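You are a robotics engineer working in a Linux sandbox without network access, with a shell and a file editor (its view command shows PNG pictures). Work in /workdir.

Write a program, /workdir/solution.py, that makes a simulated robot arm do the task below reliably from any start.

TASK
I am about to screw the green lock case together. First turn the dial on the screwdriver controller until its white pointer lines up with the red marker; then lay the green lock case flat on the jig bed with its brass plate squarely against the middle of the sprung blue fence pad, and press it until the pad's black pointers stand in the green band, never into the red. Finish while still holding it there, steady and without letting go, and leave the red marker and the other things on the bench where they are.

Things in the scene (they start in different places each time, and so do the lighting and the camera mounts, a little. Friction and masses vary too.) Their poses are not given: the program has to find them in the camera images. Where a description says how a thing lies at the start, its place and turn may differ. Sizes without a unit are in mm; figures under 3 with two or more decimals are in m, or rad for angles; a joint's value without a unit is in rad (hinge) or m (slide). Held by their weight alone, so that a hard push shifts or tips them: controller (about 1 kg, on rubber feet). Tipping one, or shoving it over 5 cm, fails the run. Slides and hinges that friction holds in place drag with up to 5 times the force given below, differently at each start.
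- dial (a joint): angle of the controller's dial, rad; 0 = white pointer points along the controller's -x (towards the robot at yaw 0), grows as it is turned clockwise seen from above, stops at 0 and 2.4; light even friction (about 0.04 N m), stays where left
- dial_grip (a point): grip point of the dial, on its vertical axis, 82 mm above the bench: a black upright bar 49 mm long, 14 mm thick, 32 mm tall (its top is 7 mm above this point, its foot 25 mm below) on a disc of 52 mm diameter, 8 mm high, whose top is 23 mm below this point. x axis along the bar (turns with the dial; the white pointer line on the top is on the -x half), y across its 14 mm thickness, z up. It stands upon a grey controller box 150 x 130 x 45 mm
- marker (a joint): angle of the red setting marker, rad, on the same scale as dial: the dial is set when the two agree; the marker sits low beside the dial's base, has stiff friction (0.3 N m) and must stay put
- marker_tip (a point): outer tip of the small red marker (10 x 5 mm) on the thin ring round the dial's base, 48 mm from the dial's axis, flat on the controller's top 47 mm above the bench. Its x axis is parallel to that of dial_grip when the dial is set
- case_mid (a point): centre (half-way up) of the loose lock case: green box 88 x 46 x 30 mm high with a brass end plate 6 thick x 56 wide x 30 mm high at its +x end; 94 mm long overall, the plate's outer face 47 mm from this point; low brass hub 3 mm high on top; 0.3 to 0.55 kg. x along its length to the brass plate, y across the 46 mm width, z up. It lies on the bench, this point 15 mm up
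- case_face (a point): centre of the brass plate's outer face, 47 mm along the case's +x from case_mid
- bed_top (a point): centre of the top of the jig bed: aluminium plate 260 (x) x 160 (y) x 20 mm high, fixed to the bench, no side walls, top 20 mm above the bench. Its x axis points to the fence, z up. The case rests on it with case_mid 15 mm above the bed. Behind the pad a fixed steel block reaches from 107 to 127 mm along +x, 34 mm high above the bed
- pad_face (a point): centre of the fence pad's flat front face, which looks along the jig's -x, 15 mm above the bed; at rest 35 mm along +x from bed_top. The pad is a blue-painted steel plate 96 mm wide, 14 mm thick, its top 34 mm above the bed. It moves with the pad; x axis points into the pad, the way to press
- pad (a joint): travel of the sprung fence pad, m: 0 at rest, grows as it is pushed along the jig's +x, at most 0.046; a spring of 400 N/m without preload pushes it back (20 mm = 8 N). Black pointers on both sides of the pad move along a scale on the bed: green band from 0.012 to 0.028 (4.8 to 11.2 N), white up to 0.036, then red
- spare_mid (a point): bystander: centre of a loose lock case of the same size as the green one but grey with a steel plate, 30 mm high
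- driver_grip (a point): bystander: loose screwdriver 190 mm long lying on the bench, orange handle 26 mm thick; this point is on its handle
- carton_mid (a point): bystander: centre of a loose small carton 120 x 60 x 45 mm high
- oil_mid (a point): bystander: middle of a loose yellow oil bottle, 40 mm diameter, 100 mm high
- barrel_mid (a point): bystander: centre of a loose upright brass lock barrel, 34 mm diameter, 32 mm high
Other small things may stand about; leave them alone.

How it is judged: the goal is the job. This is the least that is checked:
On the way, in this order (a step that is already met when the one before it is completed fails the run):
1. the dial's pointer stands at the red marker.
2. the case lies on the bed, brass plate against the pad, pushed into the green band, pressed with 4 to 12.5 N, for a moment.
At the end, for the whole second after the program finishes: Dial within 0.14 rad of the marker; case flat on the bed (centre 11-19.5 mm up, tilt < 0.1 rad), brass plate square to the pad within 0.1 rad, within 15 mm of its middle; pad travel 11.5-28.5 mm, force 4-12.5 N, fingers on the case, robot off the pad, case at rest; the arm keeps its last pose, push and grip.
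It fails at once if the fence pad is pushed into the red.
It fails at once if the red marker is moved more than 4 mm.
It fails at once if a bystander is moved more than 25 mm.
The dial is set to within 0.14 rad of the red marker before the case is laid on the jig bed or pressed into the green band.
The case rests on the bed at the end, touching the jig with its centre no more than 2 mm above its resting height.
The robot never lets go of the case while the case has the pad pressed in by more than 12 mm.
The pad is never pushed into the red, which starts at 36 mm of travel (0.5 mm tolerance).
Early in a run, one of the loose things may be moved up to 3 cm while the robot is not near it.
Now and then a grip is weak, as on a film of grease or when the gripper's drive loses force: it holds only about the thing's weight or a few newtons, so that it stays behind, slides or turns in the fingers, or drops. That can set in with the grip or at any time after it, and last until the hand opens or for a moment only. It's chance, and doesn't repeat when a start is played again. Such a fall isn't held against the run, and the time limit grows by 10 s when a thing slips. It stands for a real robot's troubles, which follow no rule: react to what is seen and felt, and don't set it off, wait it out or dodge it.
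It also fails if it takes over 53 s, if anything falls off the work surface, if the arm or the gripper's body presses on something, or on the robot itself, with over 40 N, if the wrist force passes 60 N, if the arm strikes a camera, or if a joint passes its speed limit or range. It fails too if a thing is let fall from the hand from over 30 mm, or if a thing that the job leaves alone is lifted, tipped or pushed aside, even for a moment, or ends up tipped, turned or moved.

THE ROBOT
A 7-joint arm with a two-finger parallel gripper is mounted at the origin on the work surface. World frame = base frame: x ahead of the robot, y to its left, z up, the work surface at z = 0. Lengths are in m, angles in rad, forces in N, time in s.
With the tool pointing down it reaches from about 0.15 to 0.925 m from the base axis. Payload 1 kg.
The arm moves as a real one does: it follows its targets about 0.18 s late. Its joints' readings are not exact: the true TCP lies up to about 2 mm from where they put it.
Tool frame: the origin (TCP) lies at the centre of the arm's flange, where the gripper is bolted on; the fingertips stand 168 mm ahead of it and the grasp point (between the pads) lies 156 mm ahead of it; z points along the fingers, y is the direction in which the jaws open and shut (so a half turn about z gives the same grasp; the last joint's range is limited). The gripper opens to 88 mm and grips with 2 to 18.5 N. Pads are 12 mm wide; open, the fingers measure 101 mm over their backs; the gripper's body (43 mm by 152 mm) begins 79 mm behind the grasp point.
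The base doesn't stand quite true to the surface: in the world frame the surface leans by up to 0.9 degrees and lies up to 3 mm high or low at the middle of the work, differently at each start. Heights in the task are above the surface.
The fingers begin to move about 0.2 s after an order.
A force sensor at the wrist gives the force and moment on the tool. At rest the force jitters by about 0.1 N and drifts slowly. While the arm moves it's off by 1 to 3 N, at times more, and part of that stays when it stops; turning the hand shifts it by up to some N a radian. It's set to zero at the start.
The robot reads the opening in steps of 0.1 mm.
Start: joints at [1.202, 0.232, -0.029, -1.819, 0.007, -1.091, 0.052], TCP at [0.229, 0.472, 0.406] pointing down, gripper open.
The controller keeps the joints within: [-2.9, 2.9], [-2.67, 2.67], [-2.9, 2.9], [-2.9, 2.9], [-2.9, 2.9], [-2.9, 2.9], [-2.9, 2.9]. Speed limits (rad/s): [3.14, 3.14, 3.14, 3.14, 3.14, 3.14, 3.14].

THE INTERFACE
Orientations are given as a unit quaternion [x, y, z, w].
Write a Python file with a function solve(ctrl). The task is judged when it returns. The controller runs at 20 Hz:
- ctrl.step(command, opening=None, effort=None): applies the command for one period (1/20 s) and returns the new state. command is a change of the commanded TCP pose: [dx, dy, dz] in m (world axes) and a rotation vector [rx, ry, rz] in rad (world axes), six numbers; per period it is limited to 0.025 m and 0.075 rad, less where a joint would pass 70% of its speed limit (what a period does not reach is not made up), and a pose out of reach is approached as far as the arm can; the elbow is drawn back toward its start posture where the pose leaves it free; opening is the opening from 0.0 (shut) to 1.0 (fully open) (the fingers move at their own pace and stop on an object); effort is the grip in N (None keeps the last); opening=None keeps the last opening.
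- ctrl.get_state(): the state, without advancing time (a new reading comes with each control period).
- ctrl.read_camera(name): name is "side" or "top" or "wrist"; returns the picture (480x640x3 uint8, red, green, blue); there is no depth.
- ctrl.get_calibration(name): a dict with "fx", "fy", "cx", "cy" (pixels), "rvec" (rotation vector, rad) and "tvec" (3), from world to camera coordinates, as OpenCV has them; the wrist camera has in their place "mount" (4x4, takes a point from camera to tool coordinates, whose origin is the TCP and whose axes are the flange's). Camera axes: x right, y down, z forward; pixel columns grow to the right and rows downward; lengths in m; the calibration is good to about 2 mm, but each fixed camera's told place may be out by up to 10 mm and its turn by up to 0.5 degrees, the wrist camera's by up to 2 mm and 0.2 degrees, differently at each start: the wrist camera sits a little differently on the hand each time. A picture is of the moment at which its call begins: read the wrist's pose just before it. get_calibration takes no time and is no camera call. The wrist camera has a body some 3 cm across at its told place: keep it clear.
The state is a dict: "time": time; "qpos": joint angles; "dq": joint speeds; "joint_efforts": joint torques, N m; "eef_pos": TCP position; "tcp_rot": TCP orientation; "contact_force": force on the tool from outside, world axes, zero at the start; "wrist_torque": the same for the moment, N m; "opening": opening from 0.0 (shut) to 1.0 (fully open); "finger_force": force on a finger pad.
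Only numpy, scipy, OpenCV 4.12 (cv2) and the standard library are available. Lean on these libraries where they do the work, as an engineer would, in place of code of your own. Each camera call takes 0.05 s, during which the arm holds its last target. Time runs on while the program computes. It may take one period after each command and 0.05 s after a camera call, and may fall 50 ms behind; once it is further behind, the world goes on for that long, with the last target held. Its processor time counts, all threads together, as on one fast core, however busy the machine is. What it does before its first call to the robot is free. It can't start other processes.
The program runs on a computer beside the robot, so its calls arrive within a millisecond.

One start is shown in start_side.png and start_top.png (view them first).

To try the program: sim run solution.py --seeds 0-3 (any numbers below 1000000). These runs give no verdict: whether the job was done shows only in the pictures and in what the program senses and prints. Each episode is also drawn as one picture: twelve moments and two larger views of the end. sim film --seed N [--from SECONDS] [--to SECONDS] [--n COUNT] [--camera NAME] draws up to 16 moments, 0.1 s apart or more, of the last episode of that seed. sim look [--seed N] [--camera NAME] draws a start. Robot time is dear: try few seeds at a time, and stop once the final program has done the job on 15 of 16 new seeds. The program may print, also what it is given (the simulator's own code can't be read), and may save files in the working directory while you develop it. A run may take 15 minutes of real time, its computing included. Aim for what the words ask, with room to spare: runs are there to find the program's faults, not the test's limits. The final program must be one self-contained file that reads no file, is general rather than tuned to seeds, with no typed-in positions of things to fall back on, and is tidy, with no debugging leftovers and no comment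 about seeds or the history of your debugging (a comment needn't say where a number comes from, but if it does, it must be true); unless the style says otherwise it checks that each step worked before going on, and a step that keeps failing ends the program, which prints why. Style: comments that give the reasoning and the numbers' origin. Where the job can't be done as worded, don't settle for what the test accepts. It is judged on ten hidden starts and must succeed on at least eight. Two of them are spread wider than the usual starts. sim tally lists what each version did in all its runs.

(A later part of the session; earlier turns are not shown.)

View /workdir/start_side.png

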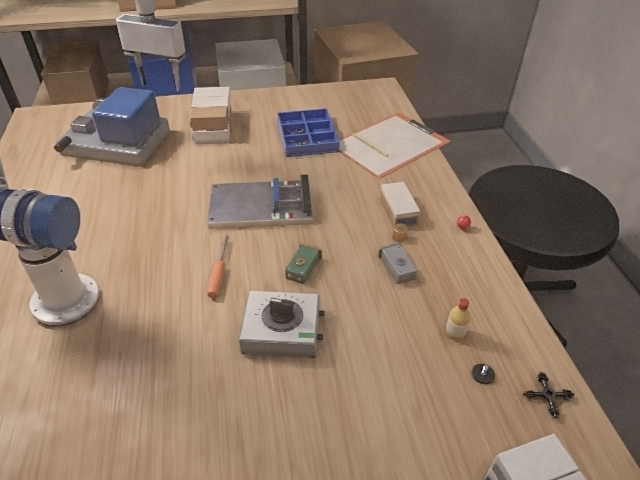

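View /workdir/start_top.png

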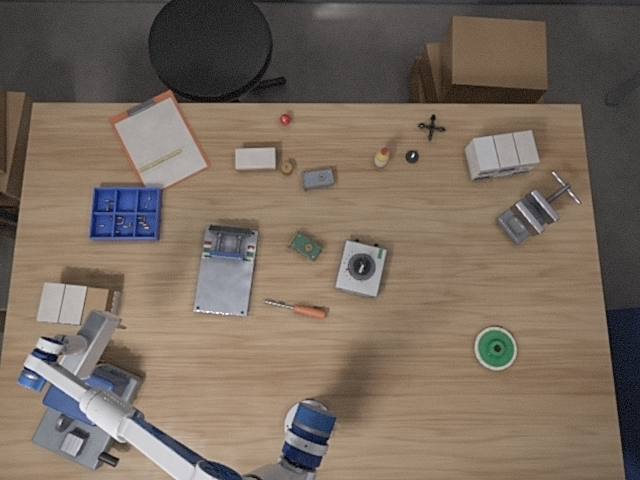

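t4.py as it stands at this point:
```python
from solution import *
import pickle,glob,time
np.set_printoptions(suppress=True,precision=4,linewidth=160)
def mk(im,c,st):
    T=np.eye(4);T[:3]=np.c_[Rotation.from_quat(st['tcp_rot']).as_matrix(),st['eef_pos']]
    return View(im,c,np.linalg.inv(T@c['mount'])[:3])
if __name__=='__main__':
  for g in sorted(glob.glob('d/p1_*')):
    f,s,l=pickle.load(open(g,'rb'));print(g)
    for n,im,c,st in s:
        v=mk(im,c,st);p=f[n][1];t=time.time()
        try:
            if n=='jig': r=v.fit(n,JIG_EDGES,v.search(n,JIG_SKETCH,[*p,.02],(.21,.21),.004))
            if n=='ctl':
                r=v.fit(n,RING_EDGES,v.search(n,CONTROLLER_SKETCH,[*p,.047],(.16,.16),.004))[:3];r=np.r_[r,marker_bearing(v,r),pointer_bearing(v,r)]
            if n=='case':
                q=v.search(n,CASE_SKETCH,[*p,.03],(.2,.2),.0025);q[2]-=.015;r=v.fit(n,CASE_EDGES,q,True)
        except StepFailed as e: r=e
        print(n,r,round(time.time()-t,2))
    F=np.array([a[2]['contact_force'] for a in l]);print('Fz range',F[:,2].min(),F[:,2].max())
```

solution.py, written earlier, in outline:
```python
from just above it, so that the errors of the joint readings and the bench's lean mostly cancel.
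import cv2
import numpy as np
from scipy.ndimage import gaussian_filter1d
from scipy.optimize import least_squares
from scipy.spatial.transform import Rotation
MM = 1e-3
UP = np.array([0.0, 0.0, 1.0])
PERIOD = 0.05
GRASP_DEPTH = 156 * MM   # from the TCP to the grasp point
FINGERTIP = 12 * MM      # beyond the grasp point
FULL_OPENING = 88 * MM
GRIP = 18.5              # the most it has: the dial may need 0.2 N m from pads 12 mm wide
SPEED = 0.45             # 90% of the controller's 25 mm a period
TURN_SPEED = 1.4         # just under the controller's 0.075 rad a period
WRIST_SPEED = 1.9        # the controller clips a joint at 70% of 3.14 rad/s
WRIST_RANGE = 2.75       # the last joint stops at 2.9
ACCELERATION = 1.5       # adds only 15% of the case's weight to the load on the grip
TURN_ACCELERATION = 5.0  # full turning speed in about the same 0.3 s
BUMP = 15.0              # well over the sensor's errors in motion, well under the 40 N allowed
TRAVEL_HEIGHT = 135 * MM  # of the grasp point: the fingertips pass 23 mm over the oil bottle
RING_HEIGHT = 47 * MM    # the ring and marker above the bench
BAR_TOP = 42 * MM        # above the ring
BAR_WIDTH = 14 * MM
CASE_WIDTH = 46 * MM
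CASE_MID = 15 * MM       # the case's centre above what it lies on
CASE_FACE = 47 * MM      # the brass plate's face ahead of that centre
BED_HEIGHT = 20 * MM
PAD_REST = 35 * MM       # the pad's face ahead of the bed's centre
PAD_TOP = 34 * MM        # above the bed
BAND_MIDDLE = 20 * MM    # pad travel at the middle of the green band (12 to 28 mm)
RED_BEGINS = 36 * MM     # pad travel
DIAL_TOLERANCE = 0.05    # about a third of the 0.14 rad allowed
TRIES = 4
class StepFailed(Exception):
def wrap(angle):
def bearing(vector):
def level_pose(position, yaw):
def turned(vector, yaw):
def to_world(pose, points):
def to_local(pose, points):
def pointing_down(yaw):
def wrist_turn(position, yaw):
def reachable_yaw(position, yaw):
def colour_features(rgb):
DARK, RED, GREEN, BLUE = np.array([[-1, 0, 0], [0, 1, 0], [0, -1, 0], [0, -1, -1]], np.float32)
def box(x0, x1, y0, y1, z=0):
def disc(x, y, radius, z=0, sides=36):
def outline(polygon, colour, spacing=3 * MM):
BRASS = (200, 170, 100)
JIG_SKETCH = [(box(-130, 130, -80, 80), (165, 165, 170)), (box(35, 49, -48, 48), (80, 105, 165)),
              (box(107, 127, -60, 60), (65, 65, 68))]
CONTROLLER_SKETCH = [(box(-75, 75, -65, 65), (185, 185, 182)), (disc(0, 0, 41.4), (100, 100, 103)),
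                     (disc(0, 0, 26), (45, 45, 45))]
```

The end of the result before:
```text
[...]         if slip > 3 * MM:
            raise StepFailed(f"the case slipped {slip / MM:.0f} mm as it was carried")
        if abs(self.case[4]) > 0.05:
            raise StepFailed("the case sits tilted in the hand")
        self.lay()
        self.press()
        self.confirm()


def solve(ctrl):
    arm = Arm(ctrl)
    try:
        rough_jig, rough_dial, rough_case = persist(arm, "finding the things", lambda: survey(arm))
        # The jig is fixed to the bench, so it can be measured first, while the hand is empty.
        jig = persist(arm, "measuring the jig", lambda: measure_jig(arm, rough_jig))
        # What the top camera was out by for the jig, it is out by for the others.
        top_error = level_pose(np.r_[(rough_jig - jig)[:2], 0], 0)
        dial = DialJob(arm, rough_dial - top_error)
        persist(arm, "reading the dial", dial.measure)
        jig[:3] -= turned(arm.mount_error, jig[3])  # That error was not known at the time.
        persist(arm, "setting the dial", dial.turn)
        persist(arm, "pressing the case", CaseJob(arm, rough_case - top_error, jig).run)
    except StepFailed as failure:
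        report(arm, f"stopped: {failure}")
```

```bash
cd /workdir; for s in $(seq 28 55); do p=$(sim look --seed $s --camera top | awk '{print $2}'); cp $p d/top_$s.png; done
cat > t8.py <<'E'
from t4 import *
import solution
d=pickle.load(open('d/start_27122.pkl','rb'));c=d['top'][1]
E=np.c_[Rotation.from_rotvec(c["rvec"]).as_matrix(), c["tvec"]]
OIL=[(disc(0,0,20),(200,185,95)),(disc(8,0,10),(185,70,65))]
mt=cv2.matchTemplate;acc=[]
def m2(F,T,k):
    r=mt(F,T,k);h,w=T.shape[0]//2,T.shape[1]//2;acc.append(np.pad(r,((h,h),(w,w))));return r
cv2.matchTemplate=m2;ims=[];S=[]
for s in range(56):
    im=cv2.imread(f'd/top_{s}.png');v=View(im[...,::-1].copy(),c,E);o=[];P=[]
    for sk,z in((JIG_SKETCH,.02),(CONTROLLER_SKETCH,.047),(CASE_SKETCH,.03),(OIL,.075)):
        acc.clear();p=v.search('',sk,[.55,0,z],(.42,.7),.004);a=np.max(acc,0);_,m,_,at=cv2.minMaxLoc(a);cv2.circle(a,at,22,0,-1);o+=[m,a.max()];P.append(p)
        u=v.project(p[None,:3])[0];ims.append(cv2.resize(cv2.getRectSubPix(im,(50,50),tuple(u)),(75,75)))
    S.append(o+[np.linalg.norm(P[2][:2]-P[3][:2]),np.linalg.norm(P[2][:2]-P[1][:2])])
S=np.array(S);print(S.min(0),S.max(0),(S[:,0:8:2]-S[:,1:8:2]).min(0),np.sort(S[:,8])[:6],sep='\n')
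cv2.imwrite('m.png',np.vstack([np.hstack(ims[i:i+16]) for i in range(0,224,16)]))
E
python3 t8.py
```

View /workdir/m.png

```text
[0.6063 0.445  0.6572 0.3994 0.5722 0.302  0.4974 0.4139 0.1199 0.1504]
[0.8669 0.5789 0.8197 0.5239 0.7833 0.6267 0.7993 0.5758 0.6535 0.4842]
[0.0633 0.1812 0.0099 0.0108]
[0.1199 0.1337 0.1665 0.1878 0.2059 0.2065]
```

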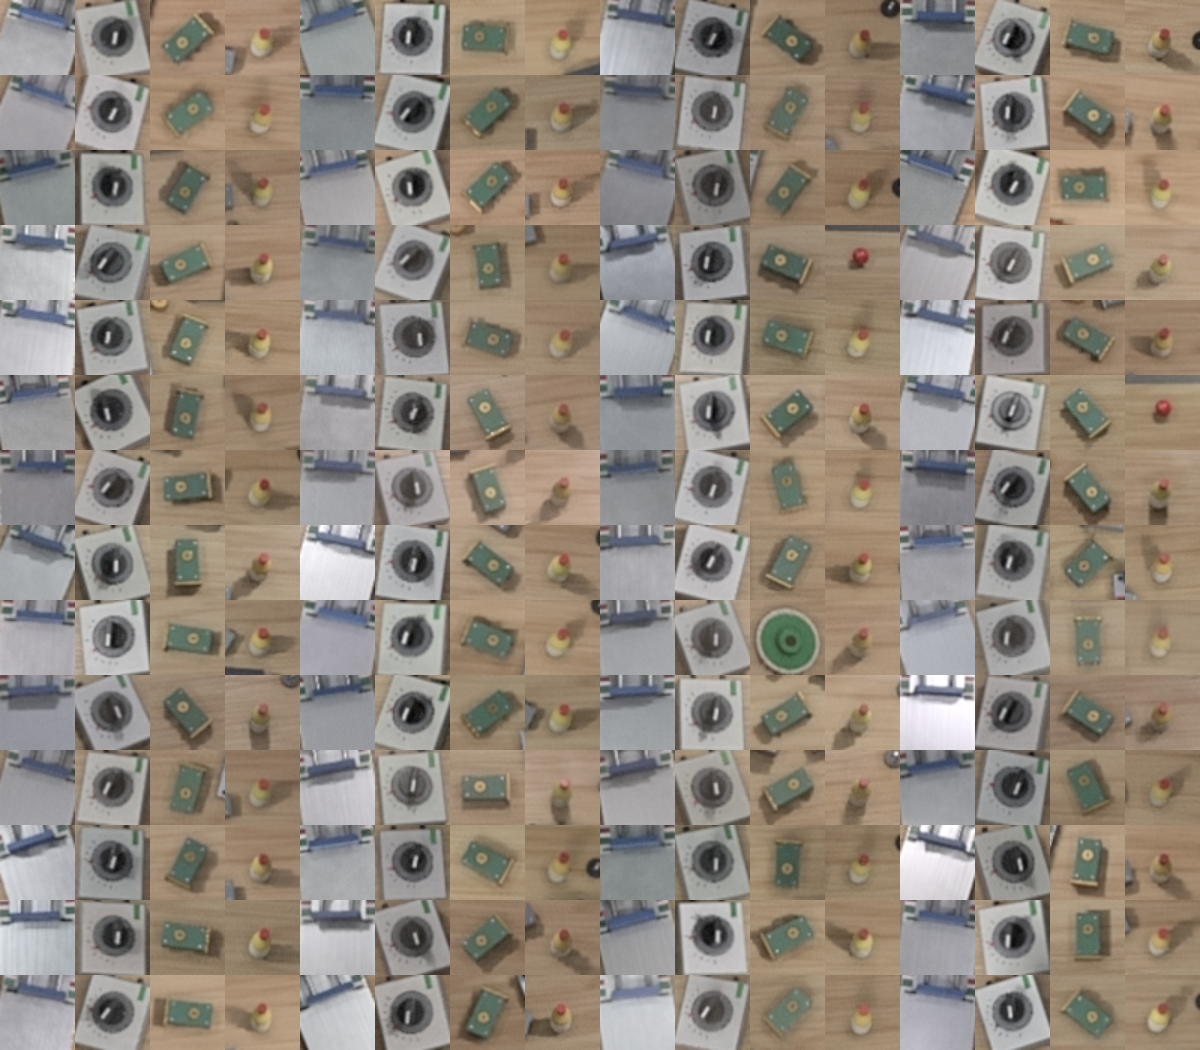

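```bash
cd /workdir; cat > t9.py <<'E'
from t4 import *
from multiprocessing import Pool
d=pickle.load(open('d/start_27122.pkl','rb'));c=d['top'][1]
E=np.c_[Rotation.from_rotvec(c["rvec"]).as_matrix(), c["tvec"]]
OIL=[(disc(0,0,20),(200,185,95)),(disc(8,0,10),(185,70,65))]
TH=((JIG_SKETCH,.02),(CONTROLLER_SKETCH,.047),(CASE_SKETCH,.03),(OIL,.075))
def smap(v,sk,z,margin,w,conc):
    w=np.float32(w);F=v.plan(level_pose([.55,0,z],0),(.42,.7),.004)[0]*w;A=[]
    for yaw in np.radians(np.arange(-180,180,15)):
        sh=[turned(p,yaw)[:,:2]/.004 for p,_ in sk];h=np.ceil(np.abs(np.vstack(sh)).max(0)+margin).astype(int)
        T=np.full((2*h[1]+1,2*h[0]+1,3),v.background,np.uint8)
        for s,(_,col) in zip(sh,sk): cv2.fillPoly(T,[np.int32((s+h)*16)],col,cv2.LINE_AA,4)
        T=colour_features(T)*w
        if conc:
            k=T.shape[1::-1];n=k[0]*k[1];var=(cv2.blur(F*F,k)-cv2.blur(F,k)**2).sum(2)[h[1]:-h[1],h[0]:-h[0]]
            r=2*cv2.matchTemplate(F,T,cv2.TM_CCOEFF)/n/(var+T.var((0,1)).sum())
        else: r=cv2.matchTemplate(F,T,cv2.TM_CCOEFF_NORMED)
        A.append(np.pad(r,((h[1],h[1]),(h[0],h[0]))))
    return np.max(A,0)
V=[(3,(1,1,1),0),(3,(1,1,1),1),(7,(1,1,1),0),(7,(1,1,1),1),(5,(.6,1,1),1),(7,(.5,1,1),0),(7,(.5,1,1),1)]
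def one(s):
    v=View(cv2.imread(f'd/top_{s}.png')[...,::-1].copy(),c,E);out=[]
    for sk,z in TH:
        o=[]
        for i,var in enumerate(V):
            a=smap(v,sk,z,*var)
            if i==0:
                b=a.copy();b[:60]=0
                if sk is OIL: b[175:]=0
                at=cv2.minMaxLoc(b)[3];m=cv2.circle(np.zeros(a.shape,np.uint8),at,22,1,-1)>0
            o.append((a[m].max(),a[~m].max()))
        out.append(o)
    return out
R=np.array(Pool(4).map(one,range(56)))
for i,var in enumerate(V): print(var,'min true',R[:,:,i,0].min(0).round(2),'min margin',(R[:,:,i,0]-R[:,:,i,1]).min(0).round(2))
E
time python3 t9.py
```

```text
(3, (1, 1, 1), 0) min true [0.61 0.66 0.56 0.41] min margin [ 0.06  0.18 -0.01 -0.13]
(3, (1, 1, 1), 1) min true [0.6  0.66 0.39 0.28] min margin [ 0.11  0.21 -0.18 -0.22]
(7, (1, 1, 1), 0) min true [0.59 0.67 0.55 0.33] min margin [ 0.01  0.2  -0.1  -0.15]
(7, (1, 1, 1), 1) min true [0.58 0.66 0.39 0.27] min margin [ 0.07  0.2  -0.22 -0.19]
(5, (0.6, 1, 1), 1) min true [0.61 0.74 0.42 0.29] min margin [ 0.04  0.15 -0.19 -0.22]
(7, (0.5, 1, 1), 0) min true [0.63 0.8  0.61 0.38] min margin [-0.02  0.14 -0.06 -0.18]
(7, (0.5, 1, 1), 1) min true [0.63 0.77 0.43 0.3 ] min margin [ 0.05  0.14 -0.2  -0.22]

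real	1m53.608s
user	6m26.237s
sys	0m1.670s
```

```bash
cd /workdir; python3 - <<'E'
s=open('t9.py').read()
s=s.replace("        if conc:\n","""        if conc==2:
            M=np.zeros(T.shape[:2],np.uint8)
            for s in sh: cv2.fillPoly(M,[np.int32(np.round(s+h))],1)
            M=cv2.dilate(M,cv2.getStructuringElement(cv2.MORPH_ELLIPSE,(2*margin+1,)*2))
            r=np.nan_to_num(cv2.matchTemplate(F,T,cv2.TM_CCOEFF_NORMED,mask=M),posinf=0,neginf=0)
        elif conc:
""").replace("V=[(3,(1,1,1),0),","V=[(3,(1,1,1),0),(2,(1,1,1),0),(2,(.7,1,1),0),(3,(1,1,1),2),(3,(.7,1,1),2)]#")
s+="""
v=View(cv2.imread(f'd/top_0.png')[...,::-1].copy(),c,E)
for k in (0,2): t=time.time();smap(v,CASE_SKETCH,.03,3,(1,1,1),k);print(time.time()-t)
"""
open('t9.py','w').write(s)
E
python3 t9.py
```

```text
(3, (1, 1, 1), 0) min true [0.61 0.66 0.56 0.41] min margin [ 0.06  0.18 -0.01 -0.13]
(2, (1, 1, 1), 0) min true [0.64 0.65 0.57 0.43] min margin [ 0.1   0.15  0.01 -0.13]
(2, (0.7, 1, 1), 0) min true [0.65 0.72 0.65 0.46] min margin [ 0.07  0.19  0.08 -0.15]
(3, (1, 1, 1), 2) min true [0.59 0.6  0.62 0.42] min margin [ 0.17  0.15  0.1  -0.14]
(3, (0.7, 1, 1), 2) min true [0.62 0.65 0.69 0.45] min margin [ 0.14  0.18  0.13 -0.15]
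0.26590824127197266
0.8485856056213379
```

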